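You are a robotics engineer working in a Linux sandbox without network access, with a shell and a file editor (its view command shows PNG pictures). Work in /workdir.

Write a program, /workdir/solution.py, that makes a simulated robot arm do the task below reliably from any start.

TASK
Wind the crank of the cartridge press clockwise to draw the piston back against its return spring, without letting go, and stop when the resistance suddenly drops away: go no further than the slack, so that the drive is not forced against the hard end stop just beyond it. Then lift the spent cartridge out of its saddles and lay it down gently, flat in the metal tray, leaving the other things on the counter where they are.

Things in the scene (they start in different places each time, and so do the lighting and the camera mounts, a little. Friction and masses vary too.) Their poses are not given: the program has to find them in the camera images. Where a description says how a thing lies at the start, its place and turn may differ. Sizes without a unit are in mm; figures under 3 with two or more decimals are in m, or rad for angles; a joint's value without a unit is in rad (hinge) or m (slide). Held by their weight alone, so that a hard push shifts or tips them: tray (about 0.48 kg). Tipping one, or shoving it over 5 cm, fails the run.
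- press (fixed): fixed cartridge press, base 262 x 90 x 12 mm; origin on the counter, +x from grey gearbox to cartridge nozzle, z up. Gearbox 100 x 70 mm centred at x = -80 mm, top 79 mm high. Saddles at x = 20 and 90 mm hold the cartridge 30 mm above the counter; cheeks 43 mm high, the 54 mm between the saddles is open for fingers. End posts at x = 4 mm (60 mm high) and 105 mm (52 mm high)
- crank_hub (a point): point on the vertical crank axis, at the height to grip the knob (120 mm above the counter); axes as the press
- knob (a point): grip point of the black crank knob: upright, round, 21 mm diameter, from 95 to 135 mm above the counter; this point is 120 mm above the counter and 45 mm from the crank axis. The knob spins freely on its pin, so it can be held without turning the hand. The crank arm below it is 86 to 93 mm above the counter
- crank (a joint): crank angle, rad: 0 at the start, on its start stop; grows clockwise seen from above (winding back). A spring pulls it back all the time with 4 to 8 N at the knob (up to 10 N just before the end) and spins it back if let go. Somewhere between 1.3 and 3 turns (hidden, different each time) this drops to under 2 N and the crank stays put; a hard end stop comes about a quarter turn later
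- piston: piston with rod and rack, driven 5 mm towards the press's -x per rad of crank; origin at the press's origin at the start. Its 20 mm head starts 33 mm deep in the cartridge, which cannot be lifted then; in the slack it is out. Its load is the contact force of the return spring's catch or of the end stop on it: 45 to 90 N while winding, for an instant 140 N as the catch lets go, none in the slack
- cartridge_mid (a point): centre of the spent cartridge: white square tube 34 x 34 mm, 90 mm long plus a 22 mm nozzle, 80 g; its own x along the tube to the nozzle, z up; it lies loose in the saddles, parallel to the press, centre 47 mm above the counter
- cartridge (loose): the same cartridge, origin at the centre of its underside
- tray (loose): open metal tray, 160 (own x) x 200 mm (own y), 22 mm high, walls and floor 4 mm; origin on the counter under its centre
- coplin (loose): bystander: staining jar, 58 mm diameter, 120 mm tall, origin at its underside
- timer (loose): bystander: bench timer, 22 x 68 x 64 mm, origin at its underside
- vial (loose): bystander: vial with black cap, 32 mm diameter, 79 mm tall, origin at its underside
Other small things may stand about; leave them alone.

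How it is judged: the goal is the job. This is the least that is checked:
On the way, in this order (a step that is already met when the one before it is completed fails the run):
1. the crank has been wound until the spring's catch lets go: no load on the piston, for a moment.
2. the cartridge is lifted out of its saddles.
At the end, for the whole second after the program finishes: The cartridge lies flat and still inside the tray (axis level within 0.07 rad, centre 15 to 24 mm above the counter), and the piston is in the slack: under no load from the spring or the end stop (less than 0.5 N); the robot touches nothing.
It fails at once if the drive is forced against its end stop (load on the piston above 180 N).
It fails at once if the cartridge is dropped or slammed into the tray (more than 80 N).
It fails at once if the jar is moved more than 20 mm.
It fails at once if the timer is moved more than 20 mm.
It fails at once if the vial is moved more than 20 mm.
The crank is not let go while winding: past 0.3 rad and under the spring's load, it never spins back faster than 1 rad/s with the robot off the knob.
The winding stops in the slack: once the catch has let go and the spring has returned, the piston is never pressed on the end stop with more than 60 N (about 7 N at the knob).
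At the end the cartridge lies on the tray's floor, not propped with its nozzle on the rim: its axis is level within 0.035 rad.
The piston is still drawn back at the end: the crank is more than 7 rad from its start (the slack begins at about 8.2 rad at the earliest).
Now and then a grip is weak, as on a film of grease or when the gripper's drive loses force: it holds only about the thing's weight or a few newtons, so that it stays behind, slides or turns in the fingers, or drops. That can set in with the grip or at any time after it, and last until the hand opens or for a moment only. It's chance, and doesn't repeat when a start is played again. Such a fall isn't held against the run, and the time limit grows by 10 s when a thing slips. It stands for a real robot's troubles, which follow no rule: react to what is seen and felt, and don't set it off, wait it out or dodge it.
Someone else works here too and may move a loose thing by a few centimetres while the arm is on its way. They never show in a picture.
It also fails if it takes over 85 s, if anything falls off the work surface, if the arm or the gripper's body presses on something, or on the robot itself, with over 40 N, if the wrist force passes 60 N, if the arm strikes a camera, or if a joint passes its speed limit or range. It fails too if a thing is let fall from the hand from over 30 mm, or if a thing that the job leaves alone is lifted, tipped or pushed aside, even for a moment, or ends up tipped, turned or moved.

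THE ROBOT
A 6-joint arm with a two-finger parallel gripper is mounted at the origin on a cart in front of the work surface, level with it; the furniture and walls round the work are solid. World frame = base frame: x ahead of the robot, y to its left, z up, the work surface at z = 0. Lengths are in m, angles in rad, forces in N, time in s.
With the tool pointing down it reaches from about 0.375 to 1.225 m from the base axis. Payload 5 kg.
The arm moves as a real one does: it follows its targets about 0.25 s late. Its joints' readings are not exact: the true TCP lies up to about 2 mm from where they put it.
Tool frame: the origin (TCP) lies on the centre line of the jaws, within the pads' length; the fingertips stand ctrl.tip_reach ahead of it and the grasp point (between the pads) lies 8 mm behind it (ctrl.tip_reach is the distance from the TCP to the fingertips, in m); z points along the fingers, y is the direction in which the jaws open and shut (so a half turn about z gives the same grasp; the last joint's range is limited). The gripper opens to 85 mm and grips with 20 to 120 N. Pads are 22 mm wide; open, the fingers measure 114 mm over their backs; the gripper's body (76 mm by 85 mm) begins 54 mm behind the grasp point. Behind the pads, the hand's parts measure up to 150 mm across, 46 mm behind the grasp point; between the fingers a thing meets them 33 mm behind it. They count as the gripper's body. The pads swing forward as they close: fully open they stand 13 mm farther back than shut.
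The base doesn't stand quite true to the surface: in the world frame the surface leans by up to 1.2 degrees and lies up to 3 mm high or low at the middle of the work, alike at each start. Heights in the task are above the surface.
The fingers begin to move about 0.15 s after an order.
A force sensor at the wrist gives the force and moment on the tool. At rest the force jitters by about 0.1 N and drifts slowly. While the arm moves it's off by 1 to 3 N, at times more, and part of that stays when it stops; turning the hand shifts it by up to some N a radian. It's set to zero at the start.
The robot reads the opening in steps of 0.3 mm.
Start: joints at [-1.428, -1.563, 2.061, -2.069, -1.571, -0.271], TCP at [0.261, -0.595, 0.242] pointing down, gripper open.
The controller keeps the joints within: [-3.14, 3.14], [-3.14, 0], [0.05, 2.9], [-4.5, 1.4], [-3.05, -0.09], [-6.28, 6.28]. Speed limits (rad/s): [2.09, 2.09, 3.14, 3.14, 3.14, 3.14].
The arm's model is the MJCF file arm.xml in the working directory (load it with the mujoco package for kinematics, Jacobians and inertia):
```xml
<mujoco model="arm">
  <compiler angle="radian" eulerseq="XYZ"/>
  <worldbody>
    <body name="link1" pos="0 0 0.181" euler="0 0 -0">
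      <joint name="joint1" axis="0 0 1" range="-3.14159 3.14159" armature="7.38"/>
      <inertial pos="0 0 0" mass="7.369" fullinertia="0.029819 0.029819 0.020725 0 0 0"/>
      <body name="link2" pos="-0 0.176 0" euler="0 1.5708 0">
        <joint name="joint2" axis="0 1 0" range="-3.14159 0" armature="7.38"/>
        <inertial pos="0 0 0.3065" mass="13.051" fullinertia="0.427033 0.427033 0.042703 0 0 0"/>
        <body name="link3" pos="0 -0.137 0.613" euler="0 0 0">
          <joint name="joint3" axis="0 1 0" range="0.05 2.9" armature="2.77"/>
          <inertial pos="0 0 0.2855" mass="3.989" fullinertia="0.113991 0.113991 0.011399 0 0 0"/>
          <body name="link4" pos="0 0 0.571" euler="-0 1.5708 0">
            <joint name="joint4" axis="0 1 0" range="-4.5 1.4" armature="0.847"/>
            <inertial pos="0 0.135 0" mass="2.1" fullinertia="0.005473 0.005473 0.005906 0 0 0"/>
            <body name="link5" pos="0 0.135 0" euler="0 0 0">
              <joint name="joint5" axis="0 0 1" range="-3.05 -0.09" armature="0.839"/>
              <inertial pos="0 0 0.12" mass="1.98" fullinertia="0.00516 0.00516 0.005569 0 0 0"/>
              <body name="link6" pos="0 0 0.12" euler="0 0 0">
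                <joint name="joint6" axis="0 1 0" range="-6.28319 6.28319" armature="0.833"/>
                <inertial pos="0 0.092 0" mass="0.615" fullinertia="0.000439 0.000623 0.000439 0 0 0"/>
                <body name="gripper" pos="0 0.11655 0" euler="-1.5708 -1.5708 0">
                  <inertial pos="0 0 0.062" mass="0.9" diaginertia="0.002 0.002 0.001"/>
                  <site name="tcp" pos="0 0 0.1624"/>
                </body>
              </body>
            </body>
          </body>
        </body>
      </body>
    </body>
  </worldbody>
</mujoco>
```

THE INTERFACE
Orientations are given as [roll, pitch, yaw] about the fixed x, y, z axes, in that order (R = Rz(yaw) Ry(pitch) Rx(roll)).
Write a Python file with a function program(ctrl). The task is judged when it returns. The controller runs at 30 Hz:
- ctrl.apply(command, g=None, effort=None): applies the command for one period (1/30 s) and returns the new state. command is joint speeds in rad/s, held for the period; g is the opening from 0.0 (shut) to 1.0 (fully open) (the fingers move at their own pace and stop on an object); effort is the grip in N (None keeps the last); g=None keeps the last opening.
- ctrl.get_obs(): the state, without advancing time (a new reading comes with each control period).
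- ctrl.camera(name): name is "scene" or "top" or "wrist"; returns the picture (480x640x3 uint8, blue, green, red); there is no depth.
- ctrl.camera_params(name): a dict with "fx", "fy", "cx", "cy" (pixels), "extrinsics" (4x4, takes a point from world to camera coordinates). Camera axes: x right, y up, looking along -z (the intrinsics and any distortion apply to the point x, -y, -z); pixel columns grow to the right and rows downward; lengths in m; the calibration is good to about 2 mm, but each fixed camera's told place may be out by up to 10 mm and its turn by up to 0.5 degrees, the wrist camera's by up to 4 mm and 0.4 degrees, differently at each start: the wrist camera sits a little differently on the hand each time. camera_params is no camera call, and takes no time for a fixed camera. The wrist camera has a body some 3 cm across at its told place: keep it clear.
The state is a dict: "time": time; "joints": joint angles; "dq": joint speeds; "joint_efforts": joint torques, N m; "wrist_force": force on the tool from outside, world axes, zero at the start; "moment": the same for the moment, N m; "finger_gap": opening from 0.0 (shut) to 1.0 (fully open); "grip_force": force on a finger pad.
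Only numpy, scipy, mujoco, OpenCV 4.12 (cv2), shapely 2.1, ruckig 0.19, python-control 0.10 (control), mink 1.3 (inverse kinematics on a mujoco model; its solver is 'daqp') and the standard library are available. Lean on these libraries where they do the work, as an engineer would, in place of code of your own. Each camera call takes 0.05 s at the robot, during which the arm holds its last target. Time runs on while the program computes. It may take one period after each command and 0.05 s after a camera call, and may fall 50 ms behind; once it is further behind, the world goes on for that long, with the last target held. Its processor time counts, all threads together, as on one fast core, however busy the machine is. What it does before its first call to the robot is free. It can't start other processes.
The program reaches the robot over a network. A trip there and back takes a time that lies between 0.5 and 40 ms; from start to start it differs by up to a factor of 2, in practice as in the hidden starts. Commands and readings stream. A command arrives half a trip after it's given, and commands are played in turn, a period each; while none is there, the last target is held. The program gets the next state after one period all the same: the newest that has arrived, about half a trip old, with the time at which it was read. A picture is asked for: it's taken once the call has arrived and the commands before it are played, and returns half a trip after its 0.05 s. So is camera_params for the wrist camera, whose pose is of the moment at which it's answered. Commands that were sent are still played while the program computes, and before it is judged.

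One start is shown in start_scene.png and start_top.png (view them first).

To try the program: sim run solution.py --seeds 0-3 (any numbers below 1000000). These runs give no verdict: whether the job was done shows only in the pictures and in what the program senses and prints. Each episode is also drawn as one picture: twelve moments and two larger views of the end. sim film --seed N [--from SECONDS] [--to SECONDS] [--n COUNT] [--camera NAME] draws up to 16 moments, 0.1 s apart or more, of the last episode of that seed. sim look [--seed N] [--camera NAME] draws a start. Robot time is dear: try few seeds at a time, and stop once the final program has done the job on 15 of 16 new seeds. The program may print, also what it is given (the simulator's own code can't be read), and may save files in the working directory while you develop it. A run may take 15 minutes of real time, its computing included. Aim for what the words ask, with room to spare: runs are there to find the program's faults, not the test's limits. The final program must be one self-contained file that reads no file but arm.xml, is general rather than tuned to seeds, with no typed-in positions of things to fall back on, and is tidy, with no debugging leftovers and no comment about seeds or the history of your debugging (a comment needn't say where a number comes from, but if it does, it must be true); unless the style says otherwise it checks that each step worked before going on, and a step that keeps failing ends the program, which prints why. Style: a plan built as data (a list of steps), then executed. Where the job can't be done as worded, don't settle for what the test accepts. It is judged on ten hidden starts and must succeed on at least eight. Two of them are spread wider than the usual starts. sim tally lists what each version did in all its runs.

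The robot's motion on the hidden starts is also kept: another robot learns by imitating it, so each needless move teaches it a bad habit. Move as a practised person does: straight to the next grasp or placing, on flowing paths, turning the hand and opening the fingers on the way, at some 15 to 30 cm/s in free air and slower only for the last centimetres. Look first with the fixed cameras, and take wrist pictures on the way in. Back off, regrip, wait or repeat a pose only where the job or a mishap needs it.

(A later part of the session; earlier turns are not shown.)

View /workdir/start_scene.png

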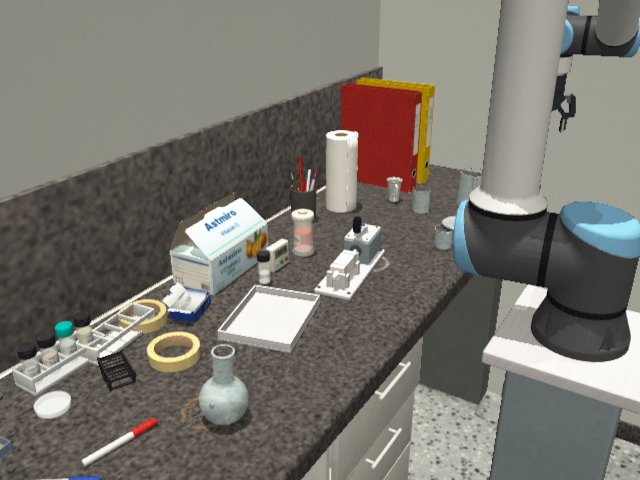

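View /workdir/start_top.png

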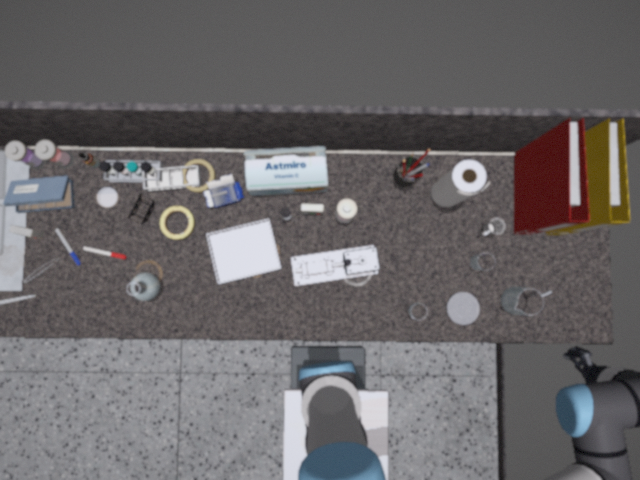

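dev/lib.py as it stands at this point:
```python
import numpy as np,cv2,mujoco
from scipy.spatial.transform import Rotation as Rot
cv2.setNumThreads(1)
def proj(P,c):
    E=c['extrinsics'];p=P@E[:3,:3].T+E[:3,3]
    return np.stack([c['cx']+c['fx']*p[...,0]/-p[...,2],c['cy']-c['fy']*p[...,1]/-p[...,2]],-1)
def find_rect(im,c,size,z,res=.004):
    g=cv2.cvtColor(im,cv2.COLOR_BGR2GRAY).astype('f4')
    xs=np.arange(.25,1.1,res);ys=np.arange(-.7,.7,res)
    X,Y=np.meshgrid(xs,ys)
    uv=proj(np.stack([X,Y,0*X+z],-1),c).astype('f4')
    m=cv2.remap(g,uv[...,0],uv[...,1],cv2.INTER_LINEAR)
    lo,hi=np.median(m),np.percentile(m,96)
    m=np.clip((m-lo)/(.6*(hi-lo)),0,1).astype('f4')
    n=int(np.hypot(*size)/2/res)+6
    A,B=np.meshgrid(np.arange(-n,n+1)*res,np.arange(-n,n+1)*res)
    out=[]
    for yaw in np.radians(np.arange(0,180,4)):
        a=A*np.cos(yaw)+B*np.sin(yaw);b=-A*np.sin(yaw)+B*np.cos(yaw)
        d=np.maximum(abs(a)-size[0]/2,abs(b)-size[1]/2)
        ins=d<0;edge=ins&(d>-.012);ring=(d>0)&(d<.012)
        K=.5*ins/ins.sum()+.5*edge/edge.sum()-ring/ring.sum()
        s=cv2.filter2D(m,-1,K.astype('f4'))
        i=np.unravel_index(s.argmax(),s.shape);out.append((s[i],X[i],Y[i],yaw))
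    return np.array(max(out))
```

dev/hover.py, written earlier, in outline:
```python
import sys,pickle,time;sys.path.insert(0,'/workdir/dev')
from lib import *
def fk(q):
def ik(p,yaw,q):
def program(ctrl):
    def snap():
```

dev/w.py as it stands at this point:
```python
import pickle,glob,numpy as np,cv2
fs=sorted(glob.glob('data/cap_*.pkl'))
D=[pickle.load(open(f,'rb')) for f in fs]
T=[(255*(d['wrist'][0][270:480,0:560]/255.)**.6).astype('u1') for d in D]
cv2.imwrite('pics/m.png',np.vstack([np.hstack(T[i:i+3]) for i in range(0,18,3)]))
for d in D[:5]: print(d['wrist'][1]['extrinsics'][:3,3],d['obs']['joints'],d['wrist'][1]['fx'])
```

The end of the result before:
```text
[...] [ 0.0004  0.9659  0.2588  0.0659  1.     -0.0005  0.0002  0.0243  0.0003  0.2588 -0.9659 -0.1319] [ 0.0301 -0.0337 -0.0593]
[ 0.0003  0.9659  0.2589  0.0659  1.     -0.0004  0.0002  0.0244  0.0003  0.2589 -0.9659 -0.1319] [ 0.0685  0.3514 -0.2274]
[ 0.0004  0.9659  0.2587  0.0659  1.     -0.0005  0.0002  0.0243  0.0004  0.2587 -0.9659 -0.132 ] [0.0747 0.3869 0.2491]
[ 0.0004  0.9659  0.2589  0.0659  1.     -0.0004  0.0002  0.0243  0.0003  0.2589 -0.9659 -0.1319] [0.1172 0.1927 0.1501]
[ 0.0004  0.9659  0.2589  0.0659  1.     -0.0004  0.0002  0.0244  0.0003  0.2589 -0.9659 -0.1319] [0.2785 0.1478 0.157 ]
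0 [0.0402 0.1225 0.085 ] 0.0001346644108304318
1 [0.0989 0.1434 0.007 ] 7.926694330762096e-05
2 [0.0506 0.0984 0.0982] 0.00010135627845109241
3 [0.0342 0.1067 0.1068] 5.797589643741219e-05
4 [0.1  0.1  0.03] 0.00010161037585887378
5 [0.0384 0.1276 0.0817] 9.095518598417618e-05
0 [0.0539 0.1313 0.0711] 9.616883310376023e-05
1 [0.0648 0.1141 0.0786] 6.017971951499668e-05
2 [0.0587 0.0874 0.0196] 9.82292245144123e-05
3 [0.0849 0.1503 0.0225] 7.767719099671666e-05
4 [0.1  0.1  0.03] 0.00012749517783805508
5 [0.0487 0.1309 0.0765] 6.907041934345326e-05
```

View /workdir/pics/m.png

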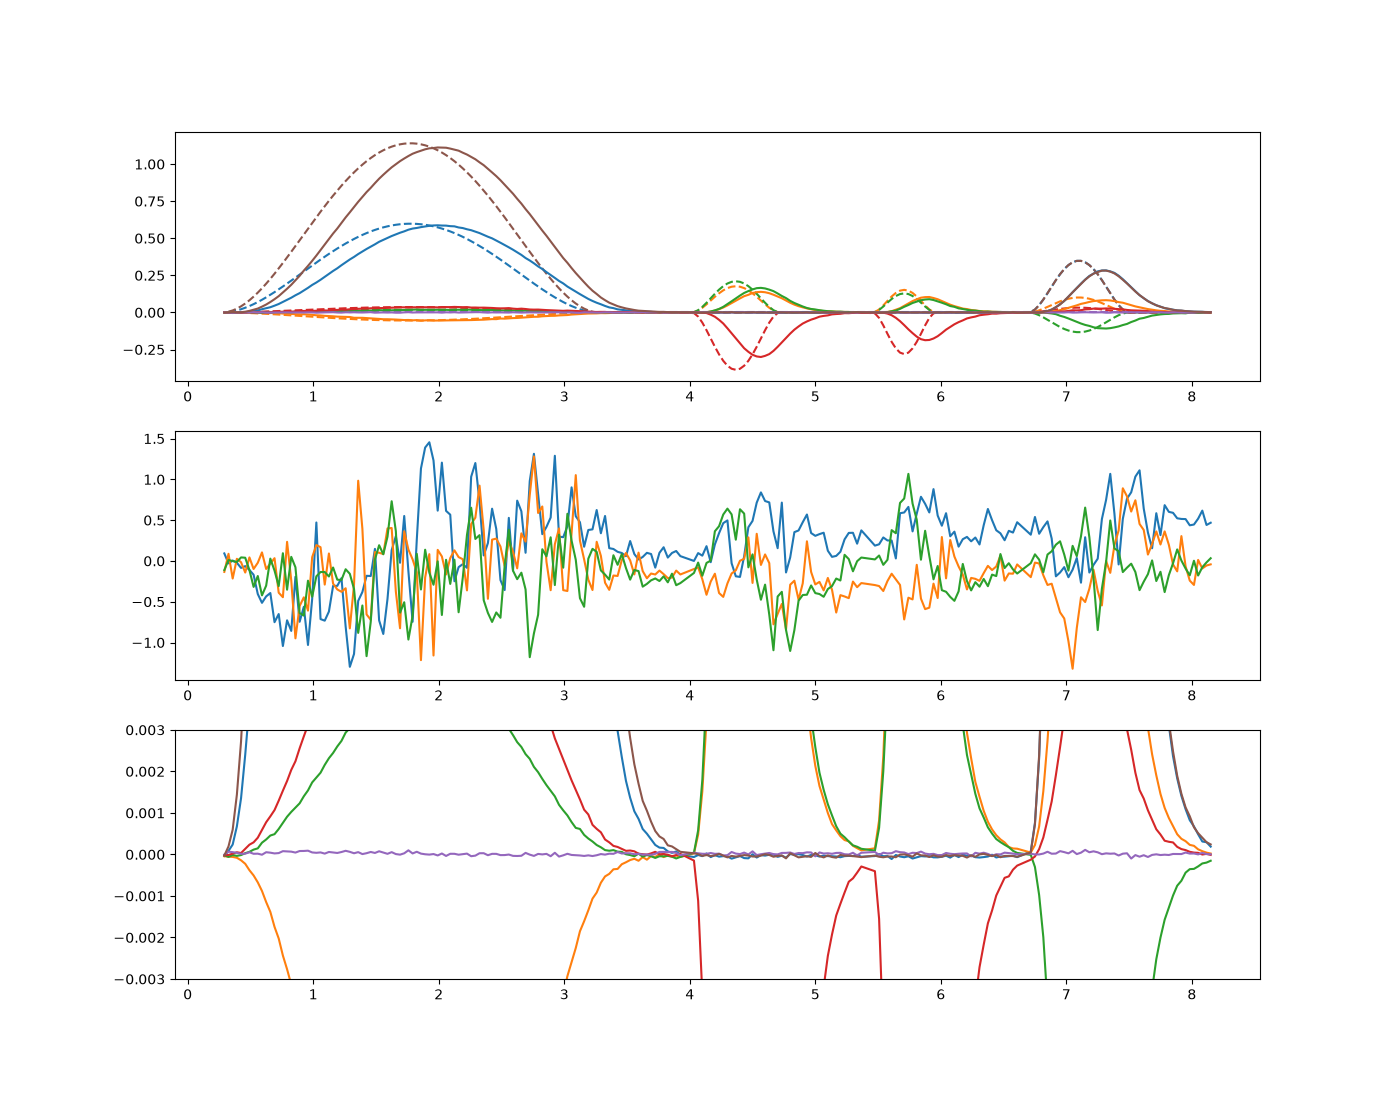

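```bash
cd /workdir; cat > dev/t4.py <<'E'
import pickle,glob,sys;sys.path.insert(0,'dev')
from lib import *
from hover import fk
D=[pickle.load(open(f,'rb')) for f in sorted(glob.glob('data/hov_*.pkl'))]
out=[]
for d,i in((D[0],0),(D[0],2),(D[1],2)):
    im,c,o=d['pics'][i];p,B,_=fk(o['joints'])
    S=3;big=cv2.resize((255*(im/255.)**.6).astype('u1'),None,fx=S,fy=S,interpolation=cv2.INTER_CUBIC)
    for s in(1,-1):
        P=np.array([[.011,s*.0425,-.0395],[.011,s*.0425,-.002],[-.011,s*.0425,-.002],[-.011,s*.0425,-.0395],[.011,s*.05,-.002],[.011,s*.05,-.0395]])
        for u in proj(P@B.T+p,c): cv2.circle(big,tuple(((u+.5)*S-.5).astype(int)),3,(0,0,255),-1)
    out.append(big[290*S:,:560*S])
cv2.imwrite('pics/m.png',np.vstack(out))
im=D[1]['pics'][3][0];im2=D[0]['pics'][3][0]
cv2.imwrite('pics/m2.png',cv2.resize(np.hstack([im[20:480,170:390],im2[20:480,170:390]]),None,fx=3.5,fy=3.5,interpolation=cv2.INTER_CUBIC))
E
python dev/t4.py
```

View /workdir/pics/m.png

View /workdir/pics/m2.png

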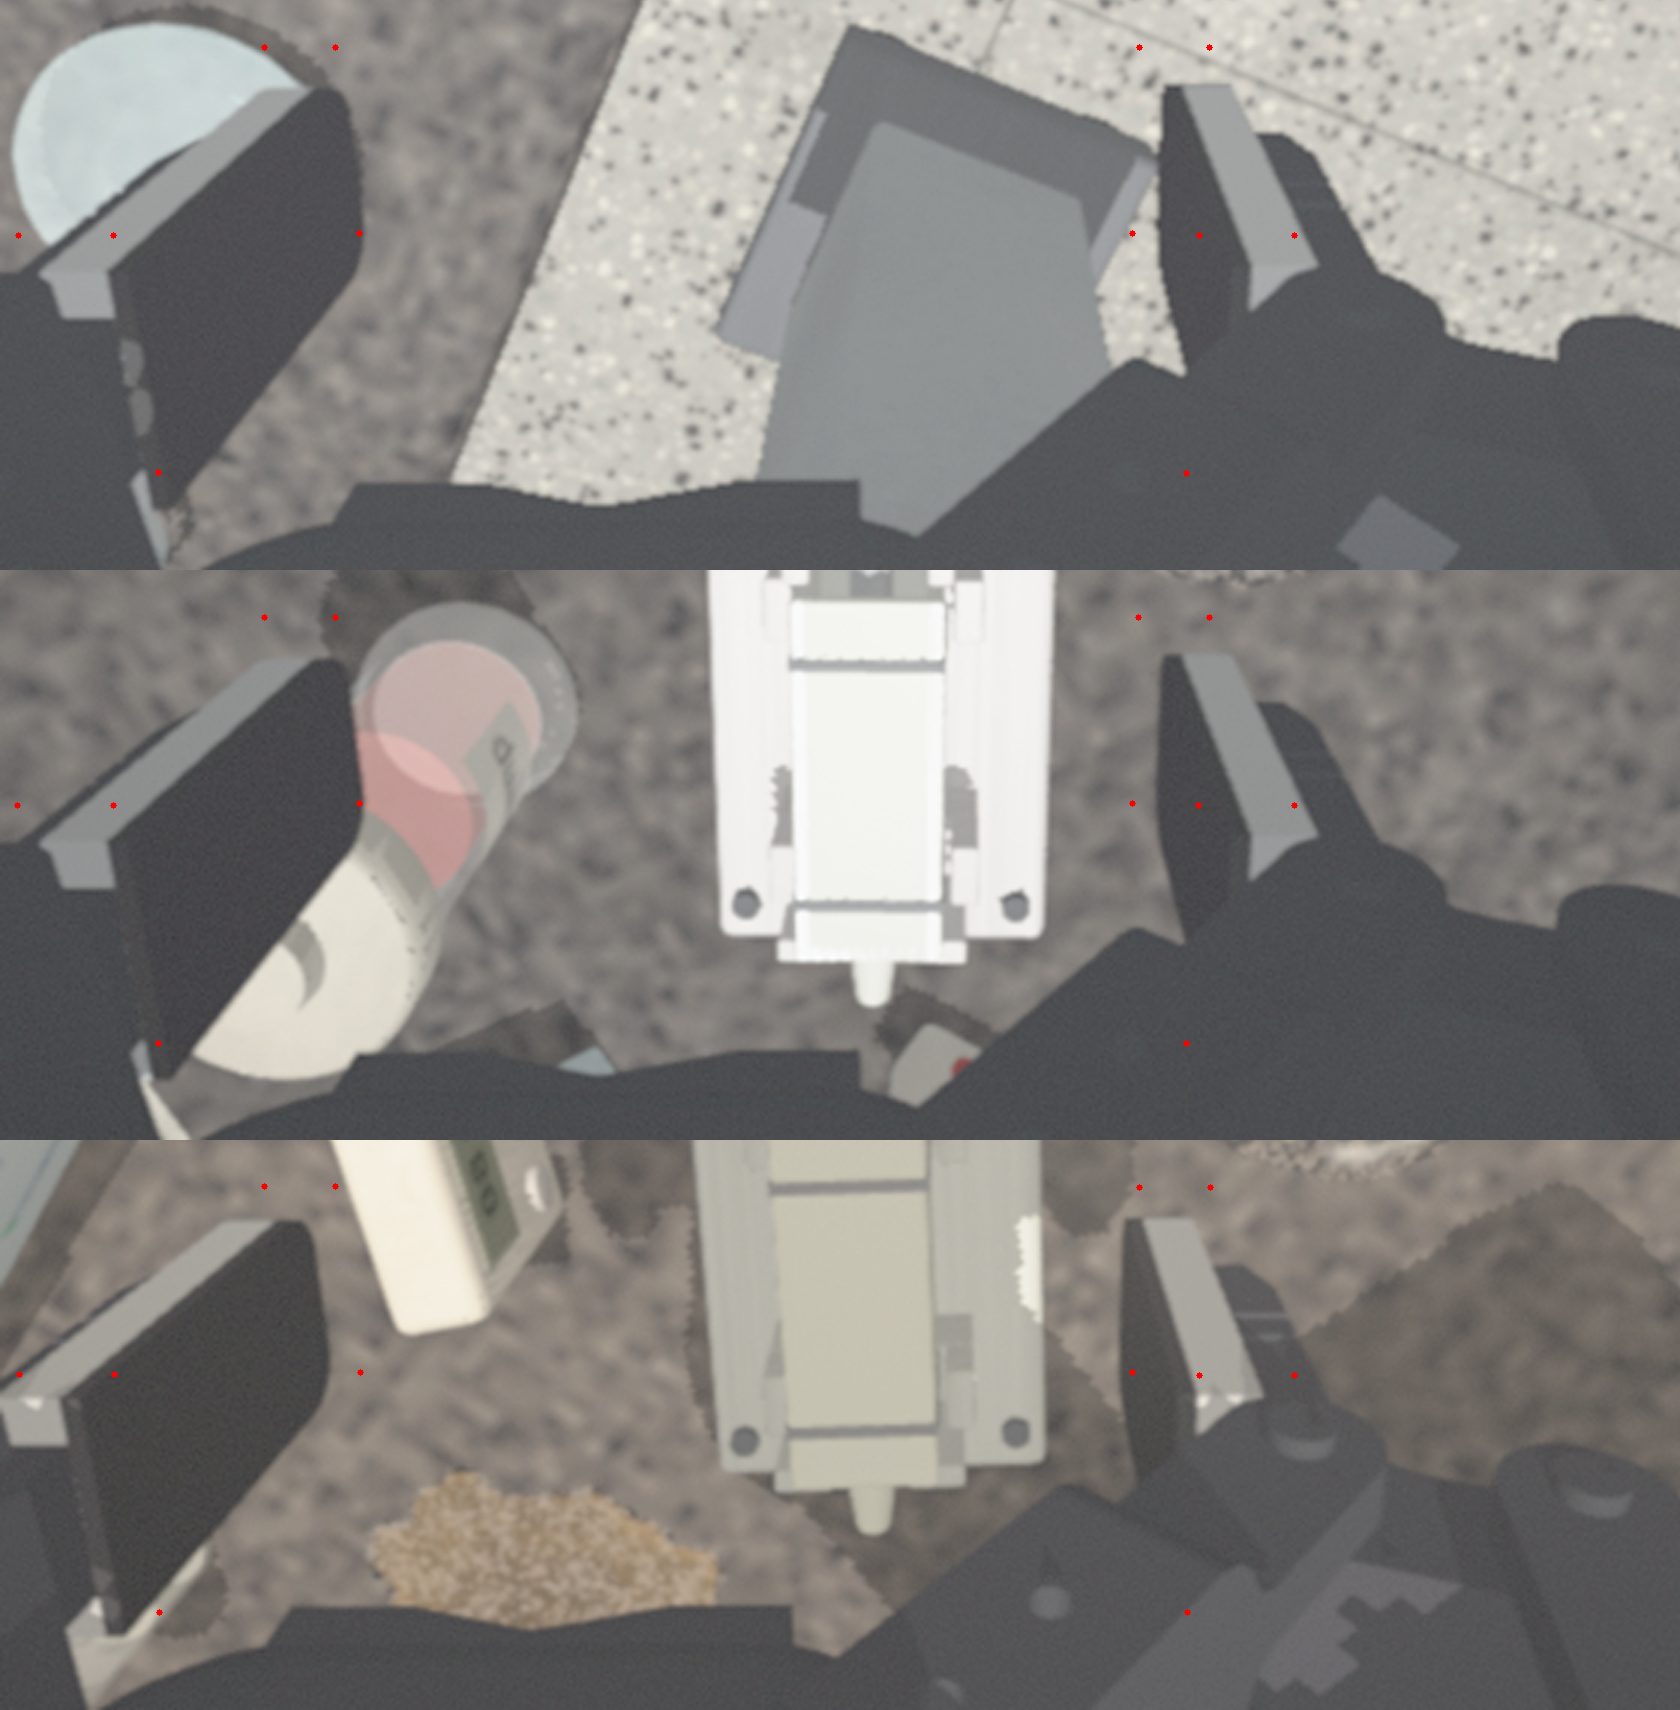

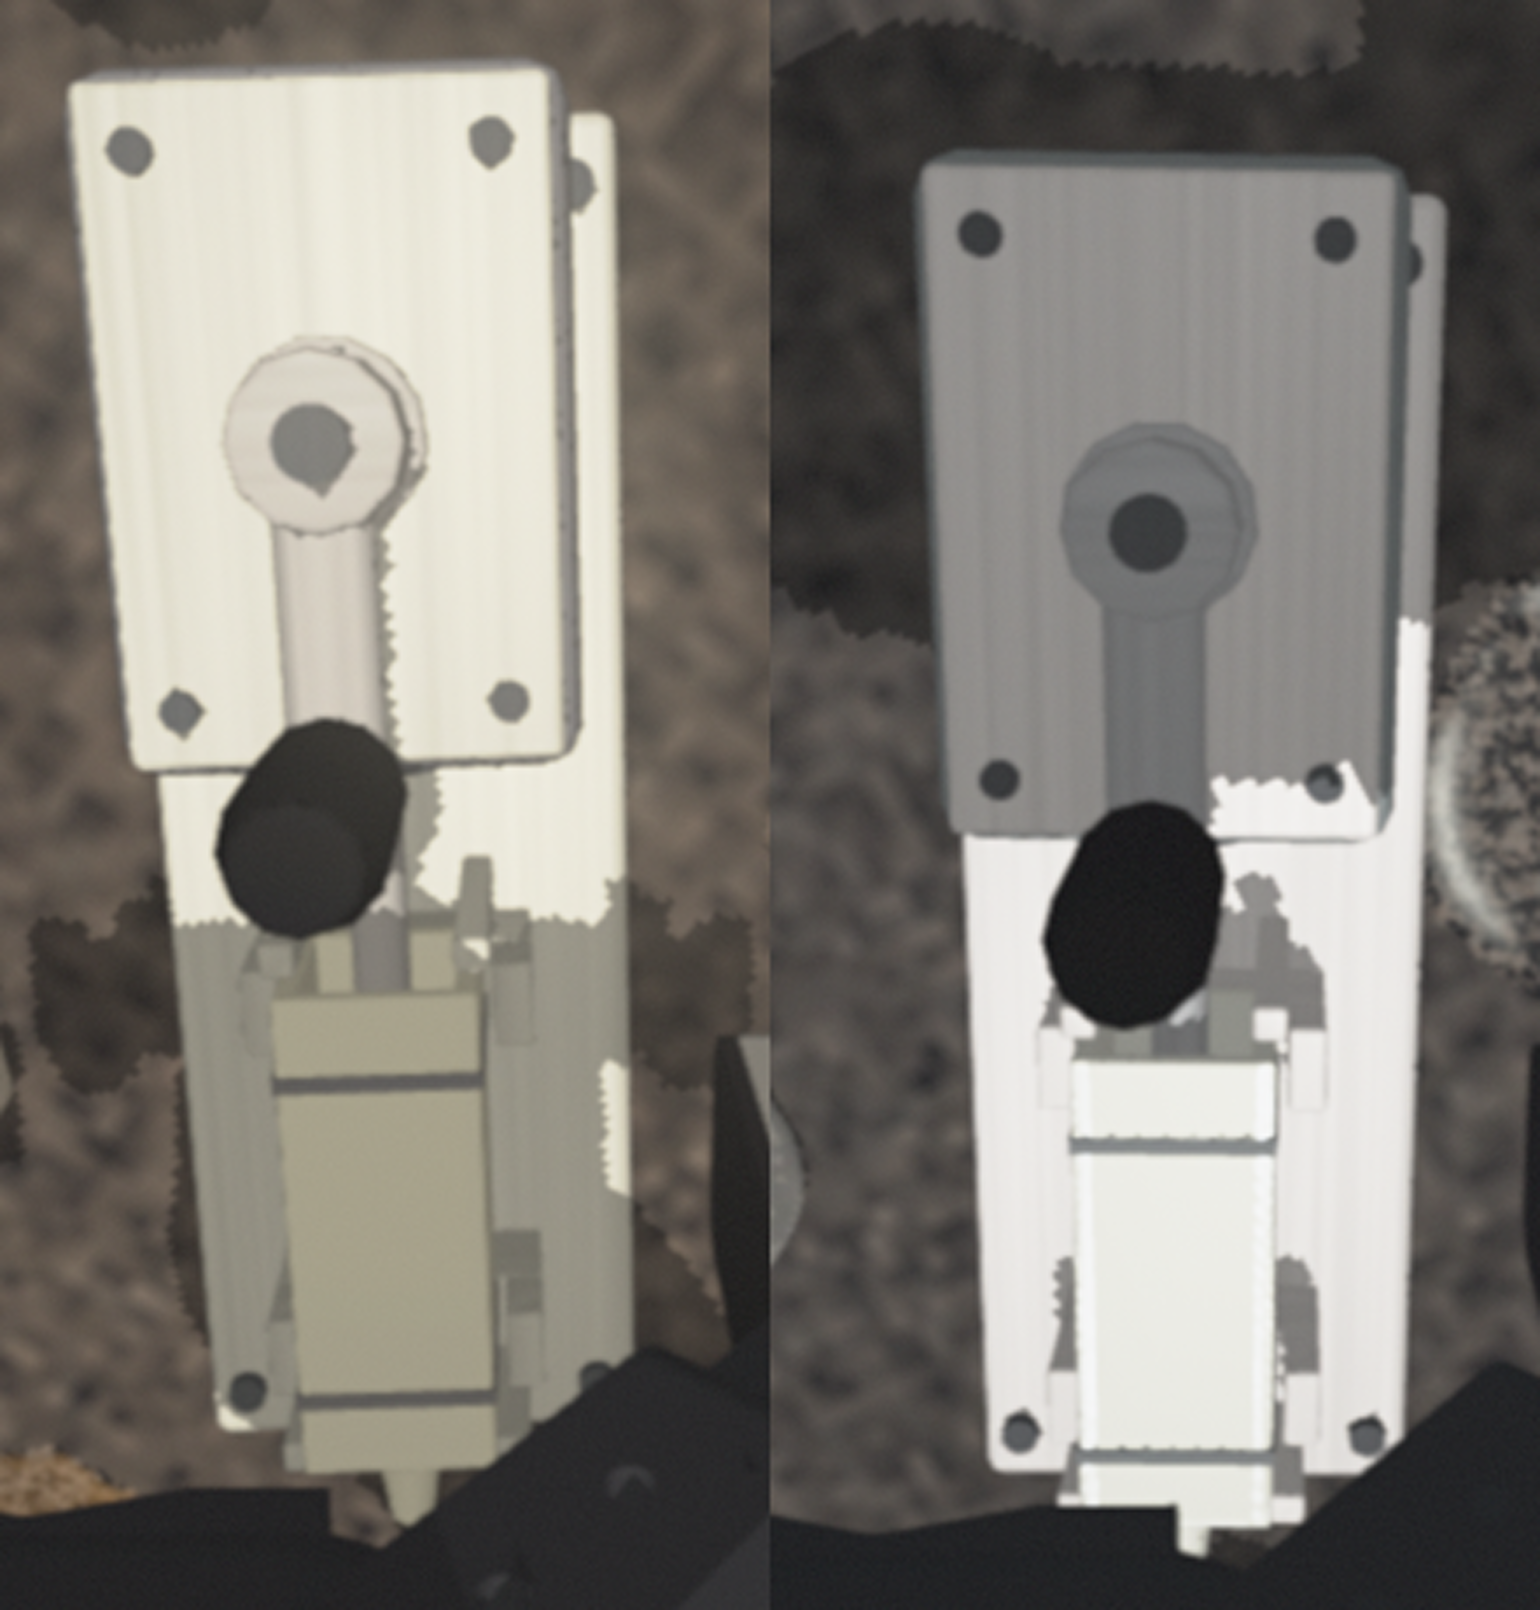

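```bash
cd /workdir; cat > dev/vis.py <<'E'
import numpy as np,cv2,shapely
from scipy.spatial.transform import Rotation
cv2.setNumThreads(1)

def frame(position, rotvec=(0, 0, 0)):
    T = np.eye(4)
    T[:3, :3] = Rotation.from_rotvec(rotvec).as_matrix()
    T[:3, 3] = position
    return T

def place(T, points):
    return np.asarray(points) @ T[:3, :3].T + T[:3, 3]

def box(xs, ys, zs):
    return 1e-3 * np.array([(x, y, z) for x in xs for y in ys for z in zs])

def post(x, y, radius, zs):
    turn = np.linspace(0, 2 * np.pi, 12, endpoint=False)
    return 1e-3 * np.array([(x + radius * np.cos(a), y + radius * np.sin(a), z) for a in turn for z in zs])

class View:
    def __init__(self, image, lens, extrinsics, screens=()):
        self.grey = cv2.cvtColor(image, cv2.COLOR_BGR2GRAY).astype(np.float32)
        self.lens, self.extrinsics = lens, extrinsics
        self.clear = np.zeros(self.grey.shape, np.float32)
        self.clear[3:-3, 3:-3] = 1
        for points in screens:
            cv2.fillConvexPoly(self.clear, cv2.convexHull(self.project(points).astype(np.int32)), 0)
    def project(self, points):
        p = place(self.extrinsics, points)
        depth = np.maximum(-p[..., 2], 0.01)
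        return np.stack([self.lens["cx"] + self.lens["fx"] * p[..., 0] / depth,
                         self.lens["cy"] - self.lens["fy"] * p[..., 1] / depth], -1)
def sample(layer, pixels):
    pixels = pixels.astype(np.float32)
    return cv2.remap(layer, pixels[..., 0], pixels[..., 1], cv2.INTER_LINEAR)

def outline(view, pose, shapes, spacing=4.0):
    """points, normals (towards dark)"""
    points, normals = [], []
    for shade, solids, covers in shapes:
        flat = [view.project(place(pose, s)) for s in solids + covers]
        hulls = shapely.convex_hull([shapely.multipoints(f) for f in flat])
        for k, (solid, uv) in enumerate(zip(solids, flat)):
            a = cv2.convexHull(uv.astype(np.float32), returnPoints=False).ravel()
            b = np.roll(a, -1)
            length = np.linalg.norm(uv[b] - uv[a], axis=1)
            along = np.arange(spacing / 2, length.sum(), spacing)
            side = np.searchsorted(np.cumsum(length), along)
            share = ((along - (np.cumsum(length) - length)[side]) / length[side])[:, None]
            p = solid[a[side]] * (1 - share) + solid[b[side]] * share
            n = (uv[b] - uv[a])[side][:, ::-1] * [1, -1] / length[side, None]
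            out = view.project(place(pose, p)) + 2 * n
            free = np.ones(len(p), bool)
            for j, hull in enumerate(hulls):
                if j != k:
                    free &= ~shapely.contains_xy(hull, *out.T)
            points.append(p[free]); normals.append(shade * n[free])
    return np.vstack(points), np.vstack(normals)

def find_edges(view, pixels, normals, reach):
    steps = np.arange(-reach - 1.5, reach + 1.6, 0.5)
    line = pixels[:, None] + steps[:, None] * normals[:, None]
    profile = sample(view.grey, line)
    fall = profile[:, :-4] - profile[:, 4:]
    best = 1 + (fall[:, 1:-1] * (1 - 0.3 * (steps[3:-3] / reach) ** 2)).argmax(1)
    rows = np.arange(len(pixels))
    before, peak, after = fall[rows, best - 1], fall[rows, best], fall[rows, best + 1]
    offset = steps[best + 2] + np.clip(0.25 * (after - before) / np.maximum(2 * peak - before - after, 1e-3), -0.5, 0.5)
    seen = sample(view.clear, line).min(1) > 0.99
    return offset, seen, seen & (peak > np.maximum(5, 0.08 * profile[rows, best]))

def nudge(pose, step):
    return pose @ frame(step[:3], step[3:])

def fit(view, pose, model, spread, reaches):
    total=np.zeros(6); start=pose; spread=np.array(spread,float); free=np.flatnonzero(spread)
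    for reach in reaches:
        points, normals = model(view,pose)
        pixels = view.project(place(pose, points))
        offset, seen, found = find_edges(view, pixels, normals, reach)
        J = np.stack([((view.project(place(nudge(pose, 1e-4 * np.eye(6)[i]), points)) - pixels) * normals).sum(1) / 1e-4 for i in free], 1)*spread[free]
        step=np.zeros(len(free))
        for scale in np.geomspace(reach/2, 0.5, 6):
            w = found / (1 + ((offset - J @ step) / scale) ** 2)**2
            step = np.linalg.solve(J.T @ (J * w[:, None]) + 4*np.eye(len(free)), J.T @ (w * offset) - 4*total[free]/spread[free])
        total[free] += step*spread[free]
        pose = nudge(start, total)
    r=offset - J @ step
    match = (found & (abs(r) < 1.2)).sum() / max(seen.sum(), 1)
    return pose, match, (pixels,normals,offset,found,r)
def draw(im,dbg,S=3):
    big=cv2.resize((255*(im/255.)**.7).astype('u1'),None,fx=S,fy=S,interpolation=cv2.INTER_CUBIC)
    for p,n,o,f,r in zip(*dbg):
        cv2.circle(big,tuple(np.round((p+(o-r)*n+.5)*S-.5).astype(int)),2,(0,200,0) if f and abs(r)<1.2 else (0,0,255),-1)
    return big
E
cat > dev/t5.py <<'E'
import pickle,glob,sys,time;sys.path.insert(0,'dev')
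from vis import *
from hover import fk
np.set_printoptions(precision=2,suppress=True,linewidth=150)
def TT(q):
    p,B,_=fk(q);T=np.eye(4);T[:3,:3]=B;T[:3,3]=p;return T
def pads(par):
    tip,ys,hw=par
    L=[((hw,-ys,-36),(hw,-ys,-6)),((hw,ys,-6),(hw,ys,-36)),((-7,-42.5,tip),(7,-42.5,tip)),((7,42.5,tip),(-7,42.5,tip)),((-hw,-42.5,-34),(-hw,-42.5,-8)),((-hw,42.5,-8),(-hw,42.5,-20))]
    A=1e-3*np.array(L)
    def model(view,pose):
        P=np.linspace(A[:,0],A[:,1],15,axis=1);uv=view.project(place(pose,A));d=uv[:,1]-uv[:,0];n=d[:,::-1]*[1,-1]/np.linalg.norm(d,axis=1)[:,None]
        n=n*np.array([-1,-1,1,1,1,1])[:,None]
        return P.reshape(-1,3),np.repeat(n,15,0)
    return model
if __name__=='__main__':
  out=[];X=[];RR=[]
  for f in sorted(glob.glob('data/cap_*.pkl')):
    d=pickle.load(open(f,'rb'));im,c=d['wrist'];v=View(im,c,c['extrinsics']@TT(d['obs']['joints']))
    T,m,dbg=fit(v,frame([-.002,0,-.003]),pads((-2,43.8,11)),[.01]*3+[0,0,0],(20,12,6,3,3));print(T[:3,3]*1e3,m,np.median(dbg[4].reshape(6,15),1));X.append(T[:3,3]*1e3)
    out.append(draw(im,dbg,2)[580:,:1000])
  print(np.mean(X,0),np.std(X,0))
  cv2.imwrite('pics/m.png',np.vstack([np.hstack(out[i:i+2]) for i in range(0,8,2)]))
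E
python dev/t5.py
```

View /workdir/pics/m.png

```text
[-0.75 -1.74 -2.52] 0.9777777777777777 [ 0.16 -0.06  0.01 -0.67  0.12  0.05]
[-1.3   2.25 -2.79] 0.9555555555555556 [ 0.07 -0.15  0.09 -0.43  0.03  0.11]
[-1.86  1.37 -0.68] 0.9888888888888889 [ 0.14  0.01 -0.03  0.37  0.25 -0.1 ]
[ 1.14  1.11 -2.58] 0.8444444444444444 [ 0.14  0.03 -1.1  -0.12  0.11  0.05]
[1.56 1.01 1.37] 0.9666666666666667 [ 0.16 -0.07  0.04 -0.72  0.13  0.12]
[3.82 1.83 0.15] 0.9444444444444444 [ 0.15  0.09 -0.05  0.26  0.4   0.14]
[ 0.71  2.12 -4.64] 0.9888888888888889 [ 0.17 -0.03  0.04 -0.62  0.14  0.27]
[ 0.61 -0.24 -2.68] 0.9333333333333333 [ 0.13 -0.04  0.05 -0.25  0.06  0.39]
[ 0.08 -0.58 -2.27] 0.9888888888888889 [ 0.14  0.05 -0.13  0.15  0.32 -0.01]
[ 0.9   2.49 -2.46] 0.9888888888888889 [ 0.08 -0.01  0.02 -0.2   0.11  0.01]
[-1.46 -1.53 -0.04] 0.9777777777777777 [ 0.13 -0.03  0.01 -0.63  0.08  0.11]
[-2.19  1.9   0.38] 0.9888888888888889 [ 0.16  0.09 -0.03  0.45  0.18 -0.03]
[ 2.25  0.65 -4.27] 1.0 [ 0.21 -0.05  0.07 -0.34  0.18  0.09]
[ 0.82  2.83 -2.99] 0.9777777777777777 [ 0.15  0.11 -0.14  0.16  0.14 -0.  ]
[-0.84  1.87 -2.45] 1.0 [ 0.18 -0.2   0.09 -0.67  0.12 -0.01]
[ 1.61 -2.72 -4.27] 0.9777777777777777 [ 0.26 -0.4   0.02 -0.27  0.14  0.  ]
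[-1.08  0.16 -3.7 ] 0.9888888888888889 [ 0.21 -0.14 -0.   -0.3   0.11 -0.01]
[ 3.4   0.11 -3.98] 0.9777777777777777 [ 0.19  0.03 -0.03  0.14  0.26 -0.05]
[-1.22  1.44 -4.11] 0.9222222222222223 [ 0.2  -0.01 -0.21 -0.01  0.24 -0.01]
[ 0.11 -1.22 -1.73] 0.9777777777777777 [ 0.26 -0.07 -0.13 -0.05  0.31 -0.08]
[ 1.03  1.08 -3.29] 0.9555555555555556 [ 0.08 -0.18  0.01 -0.48  0.04 -0.02]
[ 2.1   0.93 -2.32] 0.9777777777777777 [ 0.11  0.14 -0.05  0.07  0.21  0.23]
[-0.74  1.39 -0.08] 0.9888888888888889 [ 0.12 -0.05  0.03 -0.15  0.09  0.31]
[ 0.13  1.19 -4.5 ] 0.9888888888888889 [ 0.12 -0.01  0.01  0.28  0.12 -0.09]
[ 0.37  0.74 -2.35] [1.56 1.41 1.68]
```

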